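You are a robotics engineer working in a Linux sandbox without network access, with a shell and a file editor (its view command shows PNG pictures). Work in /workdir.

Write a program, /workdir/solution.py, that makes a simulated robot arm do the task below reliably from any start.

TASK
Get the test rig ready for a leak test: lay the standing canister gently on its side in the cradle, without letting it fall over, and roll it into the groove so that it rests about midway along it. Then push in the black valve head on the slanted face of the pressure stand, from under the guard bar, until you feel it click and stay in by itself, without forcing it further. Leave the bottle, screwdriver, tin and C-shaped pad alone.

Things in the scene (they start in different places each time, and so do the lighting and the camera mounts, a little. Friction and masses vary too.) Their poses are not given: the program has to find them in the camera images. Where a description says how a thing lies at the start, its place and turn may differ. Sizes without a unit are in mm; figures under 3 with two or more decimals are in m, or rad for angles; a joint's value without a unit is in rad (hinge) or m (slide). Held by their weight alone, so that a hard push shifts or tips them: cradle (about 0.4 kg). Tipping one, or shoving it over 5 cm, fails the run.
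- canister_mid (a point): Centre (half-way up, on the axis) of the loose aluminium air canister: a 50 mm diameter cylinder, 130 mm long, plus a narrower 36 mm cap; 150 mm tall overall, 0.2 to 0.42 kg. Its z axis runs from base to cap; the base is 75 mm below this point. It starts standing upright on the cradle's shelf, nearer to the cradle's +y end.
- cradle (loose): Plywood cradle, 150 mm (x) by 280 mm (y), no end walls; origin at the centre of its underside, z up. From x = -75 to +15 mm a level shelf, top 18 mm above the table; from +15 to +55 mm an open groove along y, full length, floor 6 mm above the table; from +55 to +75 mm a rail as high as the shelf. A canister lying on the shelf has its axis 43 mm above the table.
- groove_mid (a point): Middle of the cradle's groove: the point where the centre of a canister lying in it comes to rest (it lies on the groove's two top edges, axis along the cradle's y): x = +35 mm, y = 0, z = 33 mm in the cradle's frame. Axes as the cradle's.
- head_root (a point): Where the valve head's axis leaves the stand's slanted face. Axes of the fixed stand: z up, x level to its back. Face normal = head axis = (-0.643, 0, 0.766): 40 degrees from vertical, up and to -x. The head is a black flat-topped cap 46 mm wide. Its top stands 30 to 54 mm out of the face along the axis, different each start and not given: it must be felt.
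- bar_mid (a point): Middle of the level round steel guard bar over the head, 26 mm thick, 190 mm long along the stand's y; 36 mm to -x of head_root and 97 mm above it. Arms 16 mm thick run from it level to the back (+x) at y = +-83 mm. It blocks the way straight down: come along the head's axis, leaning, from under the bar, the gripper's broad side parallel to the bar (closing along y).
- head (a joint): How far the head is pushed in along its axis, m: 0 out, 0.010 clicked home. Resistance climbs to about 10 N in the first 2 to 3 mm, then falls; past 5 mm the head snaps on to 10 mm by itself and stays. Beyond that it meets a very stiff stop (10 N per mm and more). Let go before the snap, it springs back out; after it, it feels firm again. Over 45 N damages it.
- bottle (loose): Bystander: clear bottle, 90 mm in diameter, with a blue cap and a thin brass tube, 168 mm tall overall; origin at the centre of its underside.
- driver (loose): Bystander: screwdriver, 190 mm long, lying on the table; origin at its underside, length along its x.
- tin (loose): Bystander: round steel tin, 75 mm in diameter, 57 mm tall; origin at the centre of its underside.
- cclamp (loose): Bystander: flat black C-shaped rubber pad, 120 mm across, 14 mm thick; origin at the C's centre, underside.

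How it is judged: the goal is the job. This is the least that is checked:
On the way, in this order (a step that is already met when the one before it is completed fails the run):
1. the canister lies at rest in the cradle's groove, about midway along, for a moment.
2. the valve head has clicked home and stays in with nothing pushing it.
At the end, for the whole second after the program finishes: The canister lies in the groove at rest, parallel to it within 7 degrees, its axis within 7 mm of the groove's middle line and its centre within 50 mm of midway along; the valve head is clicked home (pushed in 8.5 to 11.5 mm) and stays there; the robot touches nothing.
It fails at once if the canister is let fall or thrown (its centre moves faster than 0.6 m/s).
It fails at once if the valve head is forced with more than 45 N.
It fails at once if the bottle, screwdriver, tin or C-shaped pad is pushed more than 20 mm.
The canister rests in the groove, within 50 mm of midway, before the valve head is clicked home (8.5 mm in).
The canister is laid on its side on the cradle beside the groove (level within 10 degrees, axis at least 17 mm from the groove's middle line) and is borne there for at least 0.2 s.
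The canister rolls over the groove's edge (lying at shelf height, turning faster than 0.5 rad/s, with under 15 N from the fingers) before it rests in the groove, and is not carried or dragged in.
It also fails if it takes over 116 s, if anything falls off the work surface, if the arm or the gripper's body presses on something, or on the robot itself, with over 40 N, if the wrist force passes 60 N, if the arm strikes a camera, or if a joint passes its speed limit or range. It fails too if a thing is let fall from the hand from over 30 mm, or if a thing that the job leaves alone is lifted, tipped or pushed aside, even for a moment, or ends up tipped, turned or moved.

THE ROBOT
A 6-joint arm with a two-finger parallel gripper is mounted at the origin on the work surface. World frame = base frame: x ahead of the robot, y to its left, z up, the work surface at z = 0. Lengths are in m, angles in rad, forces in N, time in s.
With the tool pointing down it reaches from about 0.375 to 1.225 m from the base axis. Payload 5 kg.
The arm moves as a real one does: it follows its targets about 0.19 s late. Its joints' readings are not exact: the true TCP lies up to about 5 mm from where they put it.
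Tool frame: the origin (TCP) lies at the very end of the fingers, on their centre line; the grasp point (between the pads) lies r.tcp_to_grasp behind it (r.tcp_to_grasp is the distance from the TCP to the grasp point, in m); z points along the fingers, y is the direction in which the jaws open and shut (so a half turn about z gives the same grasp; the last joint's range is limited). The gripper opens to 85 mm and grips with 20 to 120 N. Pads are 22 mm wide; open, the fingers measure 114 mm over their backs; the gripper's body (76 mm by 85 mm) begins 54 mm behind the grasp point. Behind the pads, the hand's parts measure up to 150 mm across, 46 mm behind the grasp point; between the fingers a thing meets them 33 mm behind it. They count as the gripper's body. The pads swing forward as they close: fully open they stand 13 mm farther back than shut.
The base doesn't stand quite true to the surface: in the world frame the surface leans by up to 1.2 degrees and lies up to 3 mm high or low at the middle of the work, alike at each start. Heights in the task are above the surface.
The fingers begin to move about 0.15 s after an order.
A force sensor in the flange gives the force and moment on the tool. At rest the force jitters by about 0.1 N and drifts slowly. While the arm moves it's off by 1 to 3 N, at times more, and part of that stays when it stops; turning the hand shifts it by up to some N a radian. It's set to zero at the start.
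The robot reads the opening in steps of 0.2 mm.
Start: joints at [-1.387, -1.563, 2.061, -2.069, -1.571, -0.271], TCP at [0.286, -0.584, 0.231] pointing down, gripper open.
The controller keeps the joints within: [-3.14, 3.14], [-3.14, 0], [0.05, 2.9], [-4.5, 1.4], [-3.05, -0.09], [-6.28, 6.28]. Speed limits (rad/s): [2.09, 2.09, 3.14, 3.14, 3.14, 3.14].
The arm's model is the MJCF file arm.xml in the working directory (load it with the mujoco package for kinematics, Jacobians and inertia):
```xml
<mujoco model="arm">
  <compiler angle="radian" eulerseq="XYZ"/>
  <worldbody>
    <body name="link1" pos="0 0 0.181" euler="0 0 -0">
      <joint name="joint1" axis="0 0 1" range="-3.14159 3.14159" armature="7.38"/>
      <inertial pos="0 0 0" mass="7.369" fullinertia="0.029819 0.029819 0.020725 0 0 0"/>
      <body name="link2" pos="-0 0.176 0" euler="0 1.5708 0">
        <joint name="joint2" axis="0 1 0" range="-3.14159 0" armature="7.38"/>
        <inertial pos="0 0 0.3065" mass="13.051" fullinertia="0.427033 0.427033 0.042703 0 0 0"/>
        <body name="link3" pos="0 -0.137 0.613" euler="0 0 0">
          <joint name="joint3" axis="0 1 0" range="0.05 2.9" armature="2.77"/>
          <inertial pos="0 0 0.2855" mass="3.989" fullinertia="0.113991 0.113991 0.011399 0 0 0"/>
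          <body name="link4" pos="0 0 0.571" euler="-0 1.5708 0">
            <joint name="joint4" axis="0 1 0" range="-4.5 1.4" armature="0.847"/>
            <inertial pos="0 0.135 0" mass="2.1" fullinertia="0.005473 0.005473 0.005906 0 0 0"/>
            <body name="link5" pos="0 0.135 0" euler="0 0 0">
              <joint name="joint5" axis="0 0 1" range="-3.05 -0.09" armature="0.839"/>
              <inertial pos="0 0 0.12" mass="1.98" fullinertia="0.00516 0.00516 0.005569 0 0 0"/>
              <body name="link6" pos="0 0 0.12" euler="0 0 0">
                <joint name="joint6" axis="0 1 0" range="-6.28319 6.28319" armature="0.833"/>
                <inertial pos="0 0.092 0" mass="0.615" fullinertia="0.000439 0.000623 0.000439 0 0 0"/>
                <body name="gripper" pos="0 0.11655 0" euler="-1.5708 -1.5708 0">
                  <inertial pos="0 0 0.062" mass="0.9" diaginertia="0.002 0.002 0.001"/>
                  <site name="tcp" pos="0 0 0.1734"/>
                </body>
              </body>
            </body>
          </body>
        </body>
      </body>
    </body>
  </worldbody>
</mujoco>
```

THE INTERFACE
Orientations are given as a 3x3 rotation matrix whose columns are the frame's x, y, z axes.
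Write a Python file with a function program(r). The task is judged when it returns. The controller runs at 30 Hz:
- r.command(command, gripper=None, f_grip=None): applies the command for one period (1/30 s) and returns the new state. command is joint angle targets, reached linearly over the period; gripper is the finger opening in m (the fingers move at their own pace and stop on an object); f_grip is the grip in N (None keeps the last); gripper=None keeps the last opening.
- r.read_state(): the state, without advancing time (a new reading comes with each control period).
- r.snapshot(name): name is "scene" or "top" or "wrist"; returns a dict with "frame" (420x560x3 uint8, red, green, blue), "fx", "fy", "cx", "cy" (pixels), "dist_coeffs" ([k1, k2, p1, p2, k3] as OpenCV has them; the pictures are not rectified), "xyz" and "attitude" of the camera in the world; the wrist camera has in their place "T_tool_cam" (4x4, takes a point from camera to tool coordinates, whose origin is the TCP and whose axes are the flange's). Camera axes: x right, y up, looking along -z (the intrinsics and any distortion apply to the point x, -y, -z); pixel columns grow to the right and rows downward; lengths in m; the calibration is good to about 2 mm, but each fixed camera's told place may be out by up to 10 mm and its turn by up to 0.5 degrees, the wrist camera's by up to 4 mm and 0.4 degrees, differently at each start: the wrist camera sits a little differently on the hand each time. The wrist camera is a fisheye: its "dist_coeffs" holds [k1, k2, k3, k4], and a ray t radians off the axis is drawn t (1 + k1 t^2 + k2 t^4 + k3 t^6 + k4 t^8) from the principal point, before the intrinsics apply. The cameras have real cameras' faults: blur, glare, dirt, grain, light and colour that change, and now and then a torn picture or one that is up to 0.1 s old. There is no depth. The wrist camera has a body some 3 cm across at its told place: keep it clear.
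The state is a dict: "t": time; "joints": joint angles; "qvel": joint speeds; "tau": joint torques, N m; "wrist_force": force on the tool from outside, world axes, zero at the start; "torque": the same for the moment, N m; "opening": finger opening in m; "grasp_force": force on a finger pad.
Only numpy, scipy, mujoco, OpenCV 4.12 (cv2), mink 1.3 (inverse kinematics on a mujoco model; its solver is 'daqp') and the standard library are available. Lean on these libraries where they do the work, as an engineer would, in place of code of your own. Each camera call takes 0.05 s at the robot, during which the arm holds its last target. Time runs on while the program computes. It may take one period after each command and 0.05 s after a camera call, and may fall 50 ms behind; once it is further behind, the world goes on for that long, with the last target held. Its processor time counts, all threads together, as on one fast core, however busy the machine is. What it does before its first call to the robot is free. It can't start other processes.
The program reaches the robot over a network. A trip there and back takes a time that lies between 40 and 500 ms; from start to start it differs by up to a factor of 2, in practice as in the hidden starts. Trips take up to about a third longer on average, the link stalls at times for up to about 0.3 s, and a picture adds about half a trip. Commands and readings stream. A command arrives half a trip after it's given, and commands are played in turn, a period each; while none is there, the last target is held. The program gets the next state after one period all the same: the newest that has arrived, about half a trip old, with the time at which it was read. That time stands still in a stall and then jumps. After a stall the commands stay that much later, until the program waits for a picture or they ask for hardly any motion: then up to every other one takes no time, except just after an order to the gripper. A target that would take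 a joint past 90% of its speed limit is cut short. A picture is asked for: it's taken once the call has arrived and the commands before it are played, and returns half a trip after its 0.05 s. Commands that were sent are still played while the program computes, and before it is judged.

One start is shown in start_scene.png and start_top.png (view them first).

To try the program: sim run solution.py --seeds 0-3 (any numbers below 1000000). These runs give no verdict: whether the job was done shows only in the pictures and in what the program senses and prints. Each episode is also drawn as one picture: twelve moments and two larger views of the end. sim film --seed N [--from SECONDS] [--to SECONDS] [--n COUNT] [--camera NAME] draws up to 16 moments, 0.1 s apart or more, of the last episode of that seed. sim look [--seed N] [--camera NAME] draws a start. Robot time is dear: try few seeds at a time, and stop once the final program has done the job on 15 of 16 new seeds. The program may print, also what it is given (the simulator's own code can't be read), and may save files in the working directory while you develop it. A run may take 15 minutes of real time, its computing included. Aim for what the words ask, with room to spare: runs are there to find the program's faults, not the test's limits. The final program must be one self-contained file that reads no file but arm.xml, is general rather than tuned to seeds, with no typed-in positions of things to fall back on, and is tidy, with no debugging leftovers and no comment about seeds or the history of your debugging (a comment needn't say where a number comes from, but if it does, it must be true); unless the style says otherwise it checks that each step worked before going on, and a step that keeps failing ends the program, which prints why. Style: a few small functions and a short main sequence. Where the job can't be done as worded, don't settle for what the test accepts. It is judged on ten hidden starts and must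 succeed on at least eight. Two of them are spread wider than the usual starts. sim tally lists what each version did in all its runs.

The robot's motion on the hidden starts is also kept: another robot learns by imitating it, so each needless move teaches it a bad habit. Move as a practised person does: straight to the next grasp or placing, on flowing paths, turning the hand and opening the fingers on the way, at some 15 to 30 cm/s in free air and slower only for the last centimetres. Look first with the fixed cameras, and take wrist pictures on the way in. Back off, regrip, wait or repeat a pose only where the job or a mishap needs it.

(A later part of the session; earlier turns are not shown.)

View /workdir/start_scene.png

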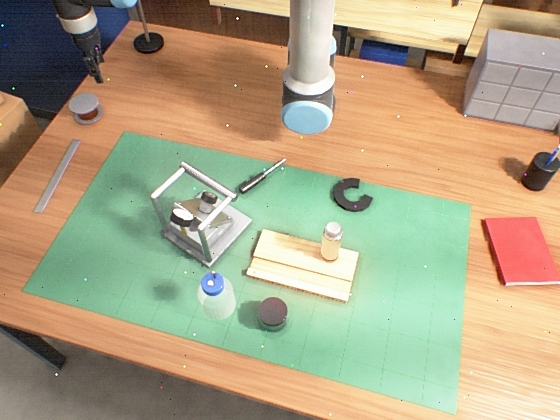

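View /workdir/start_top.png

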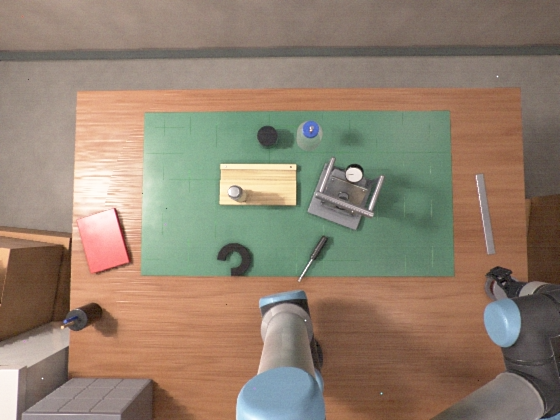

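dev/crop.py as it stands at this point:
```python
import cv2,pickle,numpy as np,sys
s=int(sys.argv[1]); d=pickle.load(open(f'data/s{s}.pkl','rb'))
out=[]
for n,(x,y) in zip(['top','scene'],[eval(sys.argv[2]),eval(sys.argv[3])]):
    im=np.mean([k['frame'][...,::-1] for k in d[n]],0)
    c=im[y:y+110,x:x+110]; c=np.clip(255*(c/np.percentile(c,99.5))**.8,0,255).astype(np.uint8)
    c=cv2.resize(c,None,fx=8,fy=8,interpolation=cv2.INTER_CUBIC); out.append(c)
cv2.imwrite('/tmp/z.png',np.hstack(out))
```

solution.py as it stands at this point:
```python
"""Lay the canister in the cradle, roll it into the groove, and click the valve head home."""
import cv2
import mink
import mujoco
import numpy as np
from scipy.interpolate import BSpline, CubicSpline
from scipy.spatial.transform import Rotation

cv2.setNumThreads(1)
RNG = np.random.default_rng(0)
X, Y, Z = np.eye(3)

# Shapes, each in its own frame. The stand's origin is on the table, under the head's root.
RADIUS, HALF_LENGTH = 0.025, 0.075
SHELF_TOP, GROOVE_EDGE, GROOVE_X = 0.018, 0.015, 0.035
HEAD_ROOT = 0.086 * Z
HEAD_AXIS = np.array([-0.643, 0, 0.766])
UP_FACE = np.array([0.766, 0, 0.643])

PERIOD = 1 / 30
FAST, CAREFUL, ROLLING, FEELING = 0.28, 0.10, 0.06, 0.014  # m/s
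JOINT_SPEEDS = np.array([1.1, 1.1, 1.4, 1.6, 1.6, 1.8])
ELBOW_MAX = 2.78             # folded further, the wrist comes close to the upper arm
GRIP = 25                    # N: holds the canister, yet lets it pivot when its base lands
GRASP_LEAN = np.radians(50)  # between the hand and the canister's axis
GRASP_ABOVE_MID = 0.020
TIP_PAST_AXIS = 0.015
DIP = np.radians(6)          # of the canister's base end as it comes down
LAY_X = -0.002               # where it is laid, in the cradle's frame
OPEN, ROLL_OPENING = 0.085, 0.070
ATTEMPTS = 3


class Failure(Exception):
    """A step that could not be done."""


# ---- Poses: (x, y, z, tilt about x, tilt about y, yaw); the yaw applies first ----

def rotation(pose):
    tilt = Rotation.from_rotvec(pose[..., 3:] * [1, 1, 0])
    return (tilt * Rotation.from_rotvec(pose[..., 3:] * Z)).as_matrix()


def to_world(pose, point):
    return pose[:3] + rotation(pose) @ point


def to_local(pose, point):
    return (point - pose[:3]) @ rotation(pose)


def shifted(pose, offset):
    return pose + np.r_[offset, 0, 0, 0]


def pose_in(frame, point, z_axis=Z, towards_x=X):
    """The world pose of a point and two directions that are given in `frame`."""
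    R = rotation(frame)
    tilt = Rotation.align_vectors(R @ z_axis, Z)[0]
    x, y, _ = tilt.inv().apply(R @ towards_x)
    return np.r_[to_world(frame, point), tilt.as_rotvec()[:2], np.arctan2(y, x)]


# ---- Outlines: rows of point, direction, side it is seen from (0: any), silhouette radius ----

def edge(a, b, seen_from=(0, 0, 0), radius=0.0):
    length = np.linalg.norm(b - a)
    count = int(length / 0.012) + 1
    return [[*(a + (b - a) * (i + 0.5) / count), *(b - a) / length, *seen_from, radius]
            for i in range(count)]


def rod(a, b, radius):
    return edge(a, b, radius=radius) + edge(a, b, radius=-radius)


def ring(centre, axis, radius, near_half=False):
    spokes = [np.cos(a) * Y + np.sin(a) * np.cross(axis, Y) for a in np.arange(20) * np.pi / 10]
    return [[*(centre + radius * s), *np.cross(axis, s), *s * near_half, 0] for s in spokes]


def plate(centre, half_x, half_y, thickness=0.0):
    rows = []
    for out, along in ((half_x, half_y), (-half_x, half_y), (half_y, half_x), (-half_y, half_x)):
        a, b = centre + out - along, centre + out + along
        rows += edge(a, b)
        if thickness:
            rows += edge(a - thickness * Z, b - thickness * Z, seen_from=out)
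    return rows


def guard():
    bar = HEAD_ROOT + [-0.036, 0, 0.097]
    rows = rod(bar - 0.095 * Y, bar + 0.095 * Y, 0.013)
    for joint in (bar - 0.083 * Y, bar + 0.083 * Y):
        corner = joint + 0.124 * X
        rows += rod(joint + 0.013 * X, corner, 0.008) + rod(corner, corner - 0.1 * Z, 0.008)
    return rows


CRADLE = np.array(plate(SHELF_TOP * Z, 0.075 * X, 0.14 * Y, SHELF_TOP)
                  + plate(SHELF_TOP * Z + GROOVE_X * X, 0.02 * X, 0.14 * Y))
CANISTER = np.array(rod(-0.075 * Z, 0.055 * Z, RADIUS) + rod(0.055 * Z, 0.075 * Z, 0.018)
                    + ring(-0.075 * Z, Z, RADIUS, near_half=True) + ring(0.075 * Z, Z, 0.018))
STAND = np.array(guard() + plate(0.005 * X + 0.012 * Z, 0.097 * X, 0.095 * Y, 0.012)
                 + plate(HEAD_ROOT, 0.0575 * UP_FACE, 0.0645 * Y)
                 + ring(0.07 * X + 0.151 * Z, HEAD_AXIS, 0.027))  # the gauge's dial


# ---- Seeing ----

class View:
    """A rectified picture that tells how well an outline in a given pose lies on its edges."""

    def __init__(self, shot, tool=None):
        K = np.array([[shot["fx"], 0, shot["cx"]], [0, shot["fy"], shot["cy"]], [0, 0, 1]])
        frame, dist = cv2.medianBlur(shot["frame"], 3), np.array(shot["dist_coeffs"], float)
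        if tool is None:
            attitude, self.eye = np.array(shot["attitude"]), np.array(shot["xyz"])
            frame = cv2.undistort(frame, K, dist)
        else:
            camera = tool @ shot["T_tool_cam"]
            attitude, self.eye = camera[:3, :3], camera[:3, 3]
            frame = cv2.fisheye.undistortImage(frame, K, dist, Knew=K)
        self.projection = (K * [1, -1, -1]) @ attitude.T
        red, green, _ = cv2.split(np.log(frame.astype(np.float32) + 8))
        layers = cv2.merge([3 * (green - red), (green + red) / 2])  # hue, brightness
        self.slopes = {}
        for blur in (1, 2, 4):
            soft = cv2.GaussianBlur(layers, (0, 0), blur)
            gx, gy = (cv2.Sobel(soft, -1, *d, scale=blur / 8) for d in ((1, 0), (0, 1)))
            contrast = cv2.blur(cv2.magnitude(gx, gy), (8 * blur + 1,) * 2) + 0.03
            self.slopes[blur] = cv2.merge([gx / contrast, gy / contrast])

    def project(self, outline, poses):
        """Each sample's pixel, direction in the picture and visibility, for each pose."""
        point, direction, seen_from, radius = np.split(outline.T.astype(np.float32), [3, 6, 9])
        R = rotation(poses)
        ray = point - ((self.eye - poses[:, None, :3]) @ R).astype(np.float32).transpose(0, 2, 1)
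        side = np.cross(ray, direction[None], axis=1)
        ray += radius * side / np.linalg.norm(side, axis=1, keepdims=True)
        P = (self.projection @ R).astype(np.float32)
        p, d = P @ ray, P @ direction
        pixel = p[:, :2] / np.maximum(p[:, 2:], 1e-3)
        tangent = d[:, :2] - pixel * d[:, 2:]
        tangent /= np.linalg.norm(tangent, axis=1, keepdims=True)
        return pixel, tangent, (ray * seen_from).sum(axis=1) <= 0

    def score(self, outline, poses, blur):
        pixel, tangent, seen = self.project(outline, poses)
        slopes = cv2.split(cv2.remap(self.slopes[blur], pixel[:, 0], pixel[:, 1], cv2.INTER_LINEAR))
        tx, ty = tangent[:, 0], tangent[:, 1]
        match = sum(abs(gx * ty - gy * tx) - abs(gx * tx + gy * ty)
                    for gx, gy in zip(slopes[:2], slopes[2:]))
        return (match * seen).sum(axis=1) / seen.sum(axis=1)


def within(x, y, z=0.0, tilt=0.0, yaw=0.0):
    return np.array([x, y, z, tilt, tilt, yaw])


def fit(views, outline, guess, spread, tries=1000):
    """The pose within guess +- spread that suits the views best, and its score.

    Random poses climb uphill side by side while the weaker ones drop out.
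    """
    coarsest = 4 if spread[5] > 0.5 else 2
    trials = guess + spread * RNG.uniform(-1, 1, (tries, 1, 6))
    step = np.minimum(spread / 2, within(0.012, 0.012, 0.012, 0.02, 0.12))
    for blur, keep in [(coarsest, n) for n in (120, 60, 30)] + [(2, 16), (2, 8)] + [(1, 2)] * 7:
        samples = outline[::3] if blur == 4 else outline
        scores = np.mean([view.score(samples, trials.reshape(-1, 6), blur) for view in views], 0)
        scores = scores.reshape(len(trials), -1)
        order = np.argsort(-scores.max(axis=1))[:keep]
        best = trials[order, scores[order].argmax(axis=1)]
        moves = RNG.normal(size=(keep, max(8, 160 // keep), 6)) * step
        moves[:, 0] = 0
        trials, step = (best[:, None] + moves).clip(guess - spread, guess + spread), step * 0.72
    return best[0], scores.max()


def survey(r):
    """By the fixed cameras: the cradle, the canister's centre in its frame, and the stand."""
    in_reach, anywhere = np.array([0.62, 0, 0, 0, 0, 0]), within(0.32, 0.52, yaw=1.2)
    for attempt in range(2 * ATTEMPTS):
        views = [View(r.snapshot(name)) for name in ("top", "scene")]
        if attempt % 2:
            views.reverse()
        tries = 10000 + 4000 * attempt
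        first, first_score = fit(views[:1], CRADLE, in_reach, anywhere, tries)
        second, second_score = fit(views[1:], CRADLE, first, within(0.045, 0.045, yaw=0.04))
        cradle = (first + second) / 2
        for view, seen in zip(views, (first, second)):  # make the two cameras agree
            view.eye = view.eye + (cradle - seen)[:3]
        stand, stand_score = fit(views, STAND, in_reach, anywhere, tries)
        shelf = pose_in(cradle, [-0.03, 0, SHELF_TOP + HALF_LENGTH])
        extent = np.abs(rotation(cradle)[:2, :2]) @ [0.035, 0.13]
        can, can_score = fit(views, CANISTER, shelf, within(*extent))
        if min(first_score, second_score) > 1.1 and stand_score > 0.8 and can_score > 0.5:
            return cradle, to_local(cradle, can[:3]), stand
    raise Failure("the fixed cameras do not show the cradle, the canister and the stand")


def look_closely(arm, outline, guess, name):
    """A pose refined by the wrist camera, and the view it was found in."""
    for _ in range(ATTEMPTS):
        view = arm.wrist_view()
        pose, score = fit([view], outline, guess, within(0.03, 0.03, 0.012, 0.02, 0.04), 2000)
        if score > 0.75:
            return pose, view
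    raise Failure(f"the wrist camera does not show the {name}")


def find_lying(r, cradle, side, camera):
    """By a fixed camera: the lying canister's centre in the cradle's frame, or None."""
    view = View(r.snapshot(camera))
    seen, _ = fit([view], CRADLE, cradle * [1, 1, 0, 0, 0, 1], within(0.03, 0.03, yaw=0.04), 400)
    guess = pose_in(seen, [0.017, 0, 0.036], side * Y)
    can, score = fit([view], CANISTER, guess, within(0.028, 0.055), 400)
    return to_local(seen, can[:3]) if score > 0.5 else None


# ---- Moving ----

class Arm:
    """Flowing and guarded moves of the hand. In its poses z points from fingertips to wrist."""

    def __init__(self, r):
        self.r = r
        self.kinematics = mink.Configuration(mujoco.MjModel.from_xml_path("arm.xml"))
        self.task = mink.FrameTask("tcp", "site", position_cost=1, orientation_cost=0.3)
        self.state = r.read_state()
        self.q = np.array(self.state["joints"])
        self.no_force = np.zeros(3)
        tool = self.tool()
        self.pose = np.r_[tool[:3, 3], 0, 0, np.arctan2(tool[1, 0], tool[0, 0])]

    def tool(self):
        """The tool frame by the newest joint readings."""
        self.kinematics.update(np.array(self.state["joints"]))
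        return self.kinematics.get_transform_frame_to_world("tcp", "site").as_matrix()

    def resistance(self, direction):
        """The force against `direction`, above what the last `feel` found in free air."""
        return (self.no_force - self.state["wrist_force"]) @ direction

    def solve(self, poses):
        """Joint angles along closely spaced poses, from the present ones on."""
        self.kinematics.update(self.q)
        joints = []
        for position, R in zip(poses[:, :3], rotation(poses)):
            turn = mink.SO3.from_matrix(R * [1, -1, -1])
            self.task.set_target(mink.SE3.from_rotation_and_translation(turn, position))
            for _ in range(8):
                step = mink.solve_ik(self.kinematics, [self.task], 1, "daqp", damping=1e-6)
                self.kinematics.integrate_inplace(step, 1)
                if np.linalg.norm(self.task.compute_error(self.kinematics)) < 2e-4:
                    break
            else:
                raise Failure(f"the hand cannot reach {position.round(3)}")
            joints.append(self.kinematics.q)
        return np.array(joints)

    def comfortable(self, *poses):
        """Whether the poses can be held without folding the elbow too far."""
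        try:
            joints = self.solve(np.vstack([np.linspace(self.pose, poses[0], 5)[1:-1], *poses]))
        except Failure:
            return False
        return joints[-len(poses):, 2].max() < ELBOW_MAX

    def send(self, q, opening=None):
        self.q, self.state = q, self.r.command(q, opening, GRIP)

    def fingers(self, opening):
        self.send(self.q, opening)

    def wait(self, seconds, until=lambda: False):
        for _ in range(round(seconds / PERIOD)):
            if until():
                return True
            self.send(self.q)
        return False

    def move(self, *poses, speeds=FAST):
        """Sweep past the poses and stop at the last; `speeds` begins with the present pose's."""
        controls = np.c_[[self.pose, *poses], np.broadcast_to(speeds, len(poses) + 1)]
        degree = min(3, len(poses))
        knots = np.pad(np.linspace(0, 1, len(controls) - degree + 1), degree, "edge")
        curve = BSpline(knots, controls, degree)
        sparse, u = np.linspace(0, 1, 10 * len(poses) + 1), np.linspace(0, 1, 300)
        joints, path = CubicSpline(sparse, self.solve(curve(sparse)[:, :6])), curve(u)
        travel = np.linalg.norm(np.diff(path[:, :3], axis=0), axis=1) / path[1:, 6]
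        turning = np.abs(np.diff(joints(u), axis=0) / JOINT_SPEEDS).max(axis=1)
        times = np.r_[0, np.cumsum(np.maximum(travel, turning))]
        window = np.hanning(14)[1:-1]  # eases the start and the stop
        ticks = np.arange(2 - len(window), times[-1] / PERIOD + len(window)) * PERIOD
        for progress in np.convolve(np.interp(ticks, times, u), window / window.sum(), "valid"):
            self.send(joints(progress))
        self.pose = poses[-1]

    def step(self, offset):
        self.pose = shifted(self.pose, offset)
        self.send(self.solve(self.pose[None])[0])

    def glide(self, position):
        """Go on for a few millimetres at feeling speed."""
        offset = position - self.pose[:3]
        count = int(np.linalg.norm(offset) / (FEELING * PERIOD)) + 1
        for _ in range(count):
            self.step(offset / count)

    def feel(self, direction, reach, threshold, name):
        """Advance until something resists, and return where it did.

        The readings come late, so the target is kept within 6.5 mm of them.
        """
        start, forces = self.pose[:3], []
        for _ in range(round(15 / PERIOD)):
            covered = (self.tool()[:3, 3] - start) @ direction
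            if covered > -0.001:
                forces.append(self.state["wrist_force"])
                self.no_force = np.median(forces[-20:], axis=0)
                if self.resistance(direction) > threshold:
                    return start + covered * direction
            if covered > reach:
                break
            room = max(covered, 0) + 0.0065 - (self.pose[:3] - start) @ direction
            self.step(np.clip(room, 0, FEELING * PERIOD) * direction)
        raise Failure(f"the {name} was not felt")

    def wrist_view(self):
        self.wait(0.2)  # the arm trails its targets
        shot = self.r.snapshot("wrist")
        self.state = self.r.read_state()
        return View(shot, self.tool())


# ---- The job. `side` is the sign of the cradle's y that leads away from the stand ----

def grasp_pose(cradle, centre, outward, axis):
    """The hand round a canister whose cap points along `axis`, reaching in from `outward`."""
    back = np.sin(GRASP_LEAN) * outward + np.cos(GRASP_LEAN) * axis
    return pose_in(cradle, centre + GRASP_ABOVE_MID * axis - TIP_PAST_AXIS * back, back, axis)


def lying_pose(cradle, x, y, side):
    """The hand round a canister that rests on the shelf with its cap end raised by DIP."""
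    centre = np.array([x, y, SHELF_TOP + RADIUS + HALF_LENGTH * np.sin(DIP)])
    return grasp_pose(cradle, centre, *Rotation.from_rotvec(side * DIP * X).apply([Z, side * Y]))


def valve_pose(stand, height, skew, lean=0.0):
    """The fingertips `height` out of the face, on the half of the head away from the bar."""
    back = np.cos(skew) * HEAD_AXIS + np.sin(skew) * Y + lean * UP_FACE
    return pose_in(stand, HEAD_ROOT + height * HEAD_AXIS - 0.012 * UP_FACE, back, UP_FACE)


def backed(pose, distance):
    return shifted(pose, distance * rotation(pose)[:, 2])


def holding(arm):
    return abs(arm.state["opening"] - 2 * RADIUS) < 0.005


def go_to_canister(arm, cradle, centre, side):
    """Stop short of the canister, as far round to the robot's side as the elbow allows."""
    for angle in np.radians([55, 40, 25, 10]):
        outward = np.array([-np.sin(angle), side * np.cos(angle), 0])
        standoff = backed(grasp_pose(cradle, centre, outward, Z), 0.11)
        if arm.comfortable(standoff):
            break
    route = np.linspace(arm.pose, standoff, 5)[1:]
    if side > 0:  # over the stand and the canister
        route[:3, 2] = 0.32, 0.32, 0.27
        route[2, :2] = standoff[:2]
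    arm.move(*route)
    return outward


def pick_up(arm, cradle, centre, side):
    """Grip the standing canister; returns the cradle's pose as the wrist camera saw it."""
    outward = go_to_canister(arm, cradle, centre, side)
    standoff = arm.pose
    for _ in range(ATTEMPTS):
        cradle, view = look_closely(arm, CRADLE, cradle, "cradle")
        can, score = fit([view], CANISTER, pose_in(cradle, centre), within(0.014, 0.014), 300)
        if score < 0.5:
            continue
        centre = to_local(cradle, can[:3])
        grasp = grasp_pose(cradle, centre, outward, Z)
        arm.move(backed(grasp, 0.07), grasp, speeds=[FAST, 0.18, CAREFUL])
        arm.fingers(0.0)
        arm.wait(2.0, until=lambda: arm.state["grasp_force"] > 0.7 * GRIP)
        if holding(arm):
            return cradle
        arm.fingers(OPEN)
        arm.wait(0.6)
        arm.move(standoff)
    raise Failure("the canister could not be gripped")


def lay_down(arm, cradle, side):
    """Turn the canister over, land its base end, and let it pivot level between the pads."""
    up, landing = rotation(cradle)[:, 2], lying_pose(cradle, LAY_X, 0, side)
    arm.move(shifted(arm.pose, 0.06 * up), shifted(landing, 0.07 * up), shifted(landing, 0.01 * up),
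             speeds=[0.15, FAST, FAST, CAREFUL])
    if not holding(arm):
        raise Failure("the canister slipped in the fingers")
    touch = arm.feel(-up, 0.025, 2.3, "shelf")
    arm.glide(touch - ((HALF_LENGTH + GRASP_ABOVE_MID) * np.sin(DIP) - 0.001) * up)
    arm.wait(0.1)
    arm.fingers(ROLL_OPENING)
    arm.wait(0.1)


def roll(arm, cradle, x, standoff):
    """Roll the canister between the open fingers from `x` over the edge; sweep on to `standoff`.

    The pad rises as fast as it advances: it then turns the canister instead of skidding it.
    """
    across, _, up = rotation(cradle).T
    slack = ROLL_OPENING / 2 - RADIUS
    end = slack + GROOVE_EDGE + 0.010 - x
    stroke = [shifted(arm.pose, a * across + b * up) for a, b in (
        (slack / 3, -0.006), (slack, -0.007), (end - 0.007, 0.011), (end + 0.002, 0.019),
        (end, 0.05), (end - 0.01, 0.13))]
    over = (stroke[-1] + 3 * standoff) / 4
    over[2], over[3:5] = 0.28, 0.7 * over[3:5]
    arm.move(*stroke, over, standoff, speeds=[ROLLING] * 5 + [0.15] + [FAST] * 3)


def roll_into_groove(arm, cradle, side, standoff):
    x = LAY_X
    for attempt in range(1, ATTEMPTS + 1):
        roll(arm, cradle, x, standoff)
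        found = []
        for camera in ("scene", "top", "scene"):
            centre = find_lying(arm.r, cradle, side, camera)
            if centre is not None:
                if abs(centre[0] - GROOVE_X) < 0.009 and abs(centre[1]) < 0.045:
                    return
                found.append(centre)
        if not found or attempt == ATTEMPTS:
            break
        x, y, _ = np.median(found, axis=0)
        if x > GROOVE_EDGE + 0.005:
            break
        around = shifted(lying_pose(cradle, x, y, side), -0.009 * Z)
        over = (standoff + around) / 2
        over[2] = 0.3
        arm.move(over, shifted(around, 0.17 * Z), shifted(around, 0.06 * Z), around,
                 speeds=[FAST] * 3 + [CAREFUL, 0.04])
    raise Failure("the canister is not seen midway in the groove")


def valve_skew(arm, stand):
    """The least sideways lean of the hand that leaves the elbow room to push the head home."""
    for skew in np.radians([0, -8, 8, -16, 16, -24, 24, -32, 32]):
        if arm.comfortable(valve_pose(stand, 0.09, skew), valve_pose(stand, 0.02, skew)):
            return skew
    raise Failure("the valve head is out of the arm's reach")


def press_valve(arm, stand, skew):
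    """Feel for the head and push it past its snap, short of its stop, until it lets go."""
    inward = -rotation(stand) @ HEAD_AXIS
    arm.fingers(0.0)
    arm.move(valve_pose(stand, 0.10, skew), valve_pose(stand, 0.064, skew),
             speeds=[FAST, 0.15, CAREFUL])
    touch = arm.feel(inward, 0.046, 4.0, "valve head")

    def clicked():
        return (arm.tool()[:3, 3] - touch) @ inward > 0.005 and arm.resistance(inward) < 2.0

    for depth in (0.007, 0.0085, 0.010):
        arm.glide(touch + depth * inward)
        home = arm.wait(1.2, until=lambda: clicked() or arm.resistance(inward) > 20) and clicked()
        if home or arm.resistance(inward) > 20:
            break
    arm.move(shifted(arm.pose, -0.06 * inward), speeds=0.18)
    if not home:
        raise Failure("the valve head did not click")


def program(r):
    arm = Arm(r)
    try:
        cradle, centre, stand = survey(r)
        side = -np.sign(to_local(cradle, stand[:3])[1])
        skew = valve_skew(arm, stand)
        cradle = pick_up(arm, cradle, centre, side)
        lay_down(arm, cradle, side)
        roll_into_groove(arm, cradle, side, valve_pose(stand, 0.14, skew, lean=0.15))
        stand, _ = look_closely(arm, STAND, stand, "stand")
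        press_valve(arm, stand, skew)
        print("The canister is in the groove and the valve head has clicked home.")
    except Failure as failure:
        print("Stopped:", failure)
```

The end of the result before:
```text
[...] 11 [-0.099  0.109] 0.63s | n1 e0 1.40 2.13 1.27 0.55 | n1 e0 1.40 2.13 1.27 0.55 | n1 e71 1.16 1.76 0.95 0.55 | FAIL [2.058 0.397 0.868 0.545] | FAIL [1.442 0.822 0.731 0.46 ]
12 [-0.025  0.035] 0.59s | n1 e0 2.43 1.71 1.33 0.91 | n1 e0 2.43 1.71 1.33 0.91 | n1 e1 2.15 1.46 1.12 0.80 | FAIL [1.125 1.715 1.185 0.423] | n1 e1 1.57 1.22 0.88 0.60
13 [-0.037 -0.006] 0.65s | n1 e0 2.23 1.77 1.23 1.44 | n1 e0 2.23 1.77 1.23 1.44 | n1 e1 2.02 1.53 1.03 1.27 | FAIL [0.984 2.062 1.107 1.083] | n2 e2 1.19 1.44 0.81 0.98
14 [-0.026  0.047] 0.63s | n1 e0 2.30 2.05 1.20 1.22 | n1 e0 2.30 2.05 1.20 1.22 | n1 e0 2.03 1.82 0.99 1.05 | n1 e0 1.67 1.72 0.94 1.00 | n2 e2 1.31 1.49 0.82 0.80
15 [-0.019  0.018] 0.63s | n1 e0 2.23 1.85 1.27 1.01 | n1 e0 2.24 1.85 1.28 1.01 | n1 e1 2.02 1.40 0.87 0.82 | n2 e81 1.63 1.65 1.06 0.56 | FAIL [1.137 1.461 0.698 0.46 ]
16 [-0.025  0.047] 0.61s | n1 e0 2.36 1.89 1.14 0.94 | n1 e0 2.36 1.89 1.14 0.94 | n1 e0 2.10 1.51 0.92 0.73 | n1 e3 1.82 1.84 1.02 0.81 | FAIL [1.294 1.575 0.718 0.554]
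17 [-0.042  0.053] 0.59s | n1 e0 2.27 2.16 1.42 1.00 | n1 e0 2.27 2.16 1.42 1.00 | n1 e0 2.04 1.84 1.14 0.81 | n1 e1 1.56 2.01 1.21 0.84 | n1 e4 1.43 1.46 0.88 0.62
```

```bash
cd /workdir; python - <<'E'
v=open('solution.py').read()
v=v.replace("import cv2\nimport mink","import copy\n\nimport cv2\nimport mink")
v=v.replace('''        red, green, _ = cv2.split(np.log(frame.astype(np.float32) + 8))
        layers = cv2.merge([3 * (green - red), (green + red) / 2])  # hue, brightness
''','''        layers = cv2.transform(np.log(frame.astype(np.float32) + 8), LAYERS)
''')
v=v.replace('''cv2.merge([gx / contrast, gy / contrast])
''','''gx / contrast, gy / contrast

    def relative_to(self, frame):
        """The same view, for poses that are given in `frame`."""
        view = copy.copy(self)
        view.eye, view.projection = to_local(frame, self.eye), self.projection @ rotation(frame)
        return view
''')
a=v.index("        slopes = cv2.split(cv2.remap"); b=v.index("        return (match * seen)")
v=v[:a]+'''        gx, gy = (cv2.split(cv2.remap(slope, pixel[:, 0], pixel[:, 1], cv2.INTER_LINEAR))
                  for slope in self.slopes[blur])
        tx, ty = tangent[:, 0], tangent[:, 1]
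        match = sum(abs(x * ty - y * tx) - abs(x * tx + y * ty) for x, y in zip(gx, gy))
        match /= 1 + abs(match) / SAT  # one strong edge must not outweigh missing ones
'''+v[b:]
v=v.replace("# ---- Seeing ----\n","# ---- Seeing ----\n\nLAYERS = np.array([[-3, 3, 0], [1, 1, -2], [0.3, 0.4, 0.3]])  # greenness, yellowness, brightness\nSAT = 3\n\n")
open('solution.py','w').write(v)
E
cat > dev/margin.py <<'E'
import sys,pickle; sys.path[:0]=['.','dev']
import numpy as np, cv2, solution as S
from multiprocessing import Pool
np.set_printoptions(precision=2,suppress=True,linewidth=200)
def degrade(f,mode,rg):
    f=f.astype(np.float32)
    if mode==1: f=f*.25+rg.normal(0,2,f.shape)
    if mode==2: f=f*1.4+rg.normal(0,8,f.shape)
    if mode==3: f=cv2.GaussianBlur(f,(0,0),1.5)+rg.normal(0,10,f.shape)
    return f.clip(0,255).astype(np.uint8)
A=np.array([0.62,0,0,0,0,0]),S.within(.32,.52,yaw=1.2)
def truth(s):
    d=pickle.load(open(f'data/s{s}.pkl','rb')); V=[S.View(d[n][0]) for n in('top','scene')]
    c=[S.fit([v],S.CRADLE,*A,30000)[0] for v in V]
    can=S.fit([v.relative_to(k) for v,k in zip(V,c)],S.CANISTER,np.array([-.03,0,.093,0,0,0]),S.within(.022,.12))[0]
    return d,c,can
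T=[truth(s) for s in range(18)]
print([t[2][:2].round(3).tolist() for t in T])
G=np.zeros((23*121,6)); G[:,:2]=np.mgrid[-.052:-.007:.002,-.12:.121:.002].reshape(2,-1).T; G[:,2]=.093
from solution import rod,ring,Z
def can(rc,rb,extra):
    r=rod(-.075*Z,.055*Z,.025)+rod(.055*Z,.073*Z,.018)+ring(-.075*Z,Z,rb,True)+ring(.075*Z,Z,rc)
    if extra: r+=ring(.053*Z,Z,.0245)
    return np.array(r)
def job(a):
    L,sat,cp=a; S.LAYERS=np.array(L); S.SAT=sat; rg=np.random.default_rng(0); out=[]; o=can(*cp)
    for m in range(4):
        R=[]
        for d,c,cn in T:
            V=[S.View(dict(d[n][0],frame=degrade(d[n][0]['frame'],m,rg))).relative_to(k) for n,k in zip(('top','scene'),c)]
            sc=np.mean([v.score(o,G,1) for v in V],0); far=np.linalg.norm(G[:,:2]-cn[:2],axis=1)>.015
            R.append((sc[~far].max(),sc[far].max()))
        R=np.array(R); q=R[:,0]/R[:,1]; out.append(f'min {q.min():.2f} med {np.median(q):.2f} t{R[:,0].min():.2f} f{R[:,1].max():.2f}')
    return f'{len(L)} {L[1]} {sat} {cp}: '+' | '.join(out)
L2=[[-3,3,0],[.5,.5,0]];L3=[[-3,3,0],[1,1,-2],[.3,.4,.3]];L4=[[-3,3,0],[.15,.15,.7]]
J=[(L,s,(.018,.025,0)) for L in(L2,L3,L4) for s in(100,3,1.5)]+[(L3,3,c) for c in[(.016,.025,0),(.017,.024,0),(.017,.025,1)]]
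for l in Pool(4).map(job,J): print(l)
E
OMP_NUM_THREADS=1 python dev/margin.py
```

```text
[[-0.033, 0.018], [-0.042, 0.087], [-0.035, 0.087], [-0.027, 0.037], [-0.026, 0.059], [-0.023, 0.08], [-0.024, -0.061], [-0.028, 0.094], [-0.025, 0.104], [-0.019, 0.082], [-0.028, -0.003], [-0.035, 0.021], [-0.026, 0.035], [-0.037, -0.006], [-0.027, 0.048], [-0.02, 0.018], [-0.025, 0.048], [-0.042, 0.053]]
2 [0.5, 0.5, 0] 100 (0.018, 0.025, 0): min 0.68 med 1.94 t0.43 f0.69 | min 0.79 med 1.75 t0.40 f0.69 | min 0.13 med 1.64 t0.07 f0.69 | min 0.69 med 1.60 t0.28 f0.54
2 [0.5, 0.5, 0] 3 (0.018, 0.025, 0): min 0.71 med 2.17 t0.32 f0.45 | min 0.85 med 1.83 t0.31 f0.42 | min 0.18 med 1.69 t0.07 f0.47 | min 0.74 med 1.71 t0.23 f0.34
2 [0.5, 0.5, 0] 1.5 (0.018, 0.025, 0): min 0.71 med 2.11 t0.25 f0.35 | min 0.89 med 1.89 t0.25 f0.32 | min 0.21 med 1.72 t0.06 f0.36 | min 0.76 med 1.76 t0.19 f0.28
3 [1, 1, -2] 100 (0.018, 0.025, 0): min 1.01 med 2.25 t0.76 f0.89 | min 1.16 med 2.03 t0.64 f0.85 | min 0.21 med 1.85 t0.13 f0.83 | min 1.25 med 1.74 t0.55 f0.69
3 [1, 1, -2] 3 (0.018, 0.025, 0): min 0.91 med 2.27 t0.45 f0.51 | min 1.09 med 2.09 t0.41 f0.47 | min 0.25 med 1.88 t0.10 f0.53 | min 1.22 med 1.92 t0.39 f0.41
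3 [1, 1, -2] 1.5 (0.018, 0.025, 0): min 0.85 med 2.21 t0.32 f0.38 | min 1.04 med 2.10 t0.31 f0.35 | min 0.28 med 1.87 t0.08 f0.39 | min 1.20 med 2.00 t0.30 f0.31
2 [0.15, 0.15, 0.7] 100 (0.018, 0.025, 0): min 0.82 med 2.06 t0.52 f0.68 | min 0.96 med 1.87 t0.47 f0.65 | min 0.18 med 1.78 t0.10 f0.67 | min 0.88 med 1.74 t0.34 f0.51
2 [0.15, 0.15, 0.7] 3 (0.018, 0.025, 0): min 0.82 med 2.14 t0.36 f0.44 | min 1.01 med 2.04 t0.35 f0.40 | min 0.18 med 1.82 t0.07 f0.46 | min 0.90 med 1.75 t0.26 f0.33
2 [0.15, 0.15, 0.7] 1.5 (0.018, 0.025, 0): min 0.81 med 2.08 t0.27 f0.34 | min 1.04 med 1.99 t0.28 f0.31 | min 0.19 med 1.85 t0.06 f0.35 | min 0.92 med 1.76 t0.22 f0.26
3 [1, 1, -2] 3 (0.016, 0.025, 0): min 0.86 med 2.43 t0.44 f0.51 | min 0.95 med 2.25 t0.39 f0.46 | min 0.24 med 2.00 t0.09 f0.50 | min 1.14 med 2.00 t0.34 f0.39
3 [1, 1, -2] 3 (0.017, 0.024, 0): min 0.86 med 2.40 t0.45 f0.53 | min 0.97 med 2.21 t0.40 f0.47 | min 0.26 med 1.97 t0.10 f0.53 | min 1.25 med 2.00 t0.38 f0.40
3 [1, 1, -2] 3 (0.017, 0.025, 1): min 0.93 med 2.53 t0.46 f0.51 | min 1.01 med 2.37 t0.38 f0.46 | min 0.30 med 1.99 t0.11 f0.51 | min 1.26 med 2.22 t0.38 f0.38
```

```bash
cd /workdir; cat > dev/tv.py <<'E'
import cv2,numpy as np
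def draw(v,frame,items,k=3,box=None):
    im=frame[...,::-1].astype(float); im=np.clip(255*(im/np.percentile(im,99.5)),0,255).astype(np.uint8)
    im=cv2.resize(im,None,fx=k,fy=k,interpolation=cv2.INTER_CUBIC)
    for o,p in items:
        uv,t,seen=v.project(o,np.array(p,float)[None])
        for u in uv[0].T[seen[0]]:
            if abs(u).max()<2000: cv2.circle(im,tuple(((u+.5)*k-.5).round().astype(int).tolist()),1,(0,0,255),-1)
    return im if box is None else im[box[1]*k:box[3]*k,box[0]*k:box[2]*k]
def rect(s):
    K=np.array([[s["fx"],0,s["cx"]],[0,s["fy"],s["cy"]],[0,0,1]])
    return cv2.fisheye.undistortImage(s['frame'],K,s['dist_coeffs'],Knew=K) if 'T_tool_cam' in s else cv2.undistort(s['frame'],K,s['dist_coeffs'])
E
python - <<'E'
import sys,pickle; sys.path[:0]=['.','dev']
import numpy as np, cv2, solution as S, tv
d=pickle.load(open('data/s11.pkl','rb')); ims=[]
for n,box in(('top',(205,160,335,260)),('scene',(245,170,375,270))):
    v=S.View(d[n][0]); c,s=S.fit([v],S.CRADLE,np.array([.51,.12,0,0,0,-.18]),S.within(.03,.03,yaw=.05)); w=v.relative_to(c)
    p,s2=S.fit([w],S.CANISTER,np.array([-.03,0,.093,0,0,0]),S.within(.022,.12)); print(c,s,p,s2)
    ims.append(tv.draw(w,tv.rect(d[n][0]),[(S.CRADLE,np.zeros(6)),(S.CANISTER,p)],7,box))
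cv2.imwrite('/tmp/z.png',np.hstack(ims))
E
```

View /tmp/z.png

```text
[ 0.50796043  0.11923475  0.          0.          0.         -0.18213105] 0.9530892592210036 [-0.03596501  0.02506147  0.093       0.          0.          0.        ] 0.9254582491787997
[ 0.51442424  0.11492807  0.          0.          0.         -0.18498486] 1.4325716852427957 [-0.02969505  0.0746343   0.093       0.          0.          0.        ] 0.7930360967462713
```

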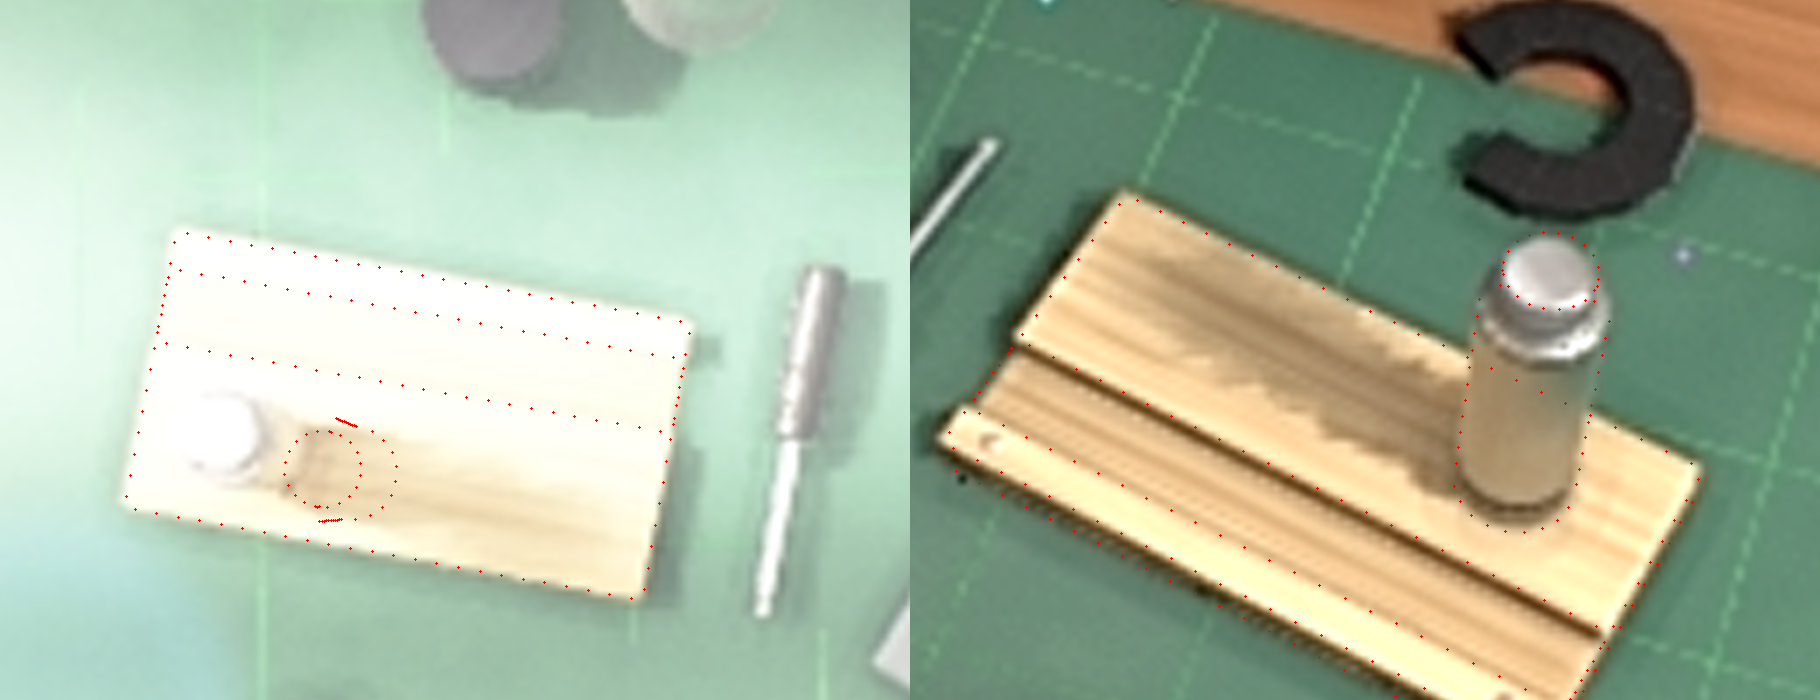

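```bash
cd /workdir; python - <<'E'
v=open('solution.py').read()
v=v.replace('''        ray += radius * side / np.linalg.norm(side, axis=1, keepdims=True)
''','''        weight = np.linalg.norm(side, axis=1) / np.linalg.norm(ray, axis=1)  # less when end-on
        ray += radius * side / np.linalg.norm(side, axis=1, keepdims=True)
''')
v=v.replace("return pixel, tangent, (ray * seen_from).sum(axis=1) <= 0","return pixel, tangent, weight * ((ray * seen_from).sum(axis=1) <= 0)")
v=v.replace("direction in the picture and visibility","direction in the picture and weight")
v=v.replace("pixel, tangent, seen = self","pixel, tangent, weight = self").replace("(match * seen).sum(axis=1) / seen.sum(axis=1)","(match * weight).mean(axis=1)")
open('solution.py','w').write(v)
E
sed -i 's/seen\[0\]\]/seen[0]>0]/' dev/tv.py
sed -i 's/^J=.*/J=[(L3,s,c) for s in(100,3) for c in[(.018,.025,0),(.016,.025,1),(.017,.025,1),(.016,.0235,1)]]/' dev/margin.py;  OMP_NUM_THREADS=1 python dev/margin.py
```

```text
[[-0.033, 0.018], [-0.044, 0.087], [-0.035, 0.087], [-0.027, 0.037], [-0.026, 0.059], [-0.023, 0.08], [-0.024, -0.061], [-0.028, 0.094], [-0.024, 0.104], [-0.019, 0.082], [-0.028, -0.003], [-0.029, 0.076], [-0.026, 0.035], [-0.038, -0.006], [-0.027, 0.048], [-0.02, 0.019], [-0.025, 0.048], [-0.043, 0.053]]
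3 [1, 1, -2] 100 (0.018, 0.025, 0): min 1.94 med 3.07 t0.49 f0.33 | min 1.79 med 2.77 t0.38 f0.32 | min 1.40 med 2.43 t0.29 f0.38 | min 1.33 med 2.45 t0.27 f0.32
3 [1, 1, -2] 100 (0.016, 0.025, 1): min 1.59 med 2.94 t0.53 f0.42 | min 1.71 med 2.79 t0.42 f0.39 | min 1.01 med 2.59 t0.30 f0.34 | min 1.15 med 2.53 t0.30 f0.32
3 [1, 1, -2] 100 (0.017, 0.025, 1): min 1.54 med 2.88 t0.54 f0.42 | min 1.61 med 2.73 t0.41 f0.39 | min 1.01 med 2.52 t0.30 f0.35 | min 1.09 med 2.53 t0.29 f0.33
3 [1, 1, -2] 100 (0.016, 0.0235, 1): min 1.66 med 2.94 t0.56 f0.42 | min 1.79 med 2.74 t0.44 f0.39 | min 1.07 med 2.62 t0.32 f0.34 | min 1.18 med 2.49 t0.30 f0.32
3 [1, 1, -2] 3 (0.018, 0.025, 0): min 2.00 med 3.11 t0.32 f0.23 | min 1.88 med 2.90 t0.26 f0.19 | min 1.46 med 2.46 t0.20 f0.24 | min 1.28 med 2.52 t0.19 f0.23
3 [1, 1, -2] 3 (0.016, 0.025, 1): min 1.61 med 3.16 t0.35 f0.26 | min 1.63 med 2.95 t0.28 f0.23 | min 1.03 med 2.48 t0.21 f0.22 | min 1.18 med 2.54 t0.22 f0.22
3 [1, 1, -2] 3 (0.017, 0.025, 1): min 1.56 med 3.07 t0.35 f0.27 | min 1.53 med 2.90 t0.28 f0.23 | min 1.03 med 2.36 t0.21 f0.23 | min 1.10 med 2.55 t0.22 f0.23
3 [1, 1, -2] 3 (0.016, 0.0235, 1): min 1.66 med 3.14 t0.36 f0.26 | min 1.75 med 2.88 t0.30 f0.23 | min 1.09 med 2.59 t0.22 f0.21 | min 1.16 med 2.54 t0.22 f0.21
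```

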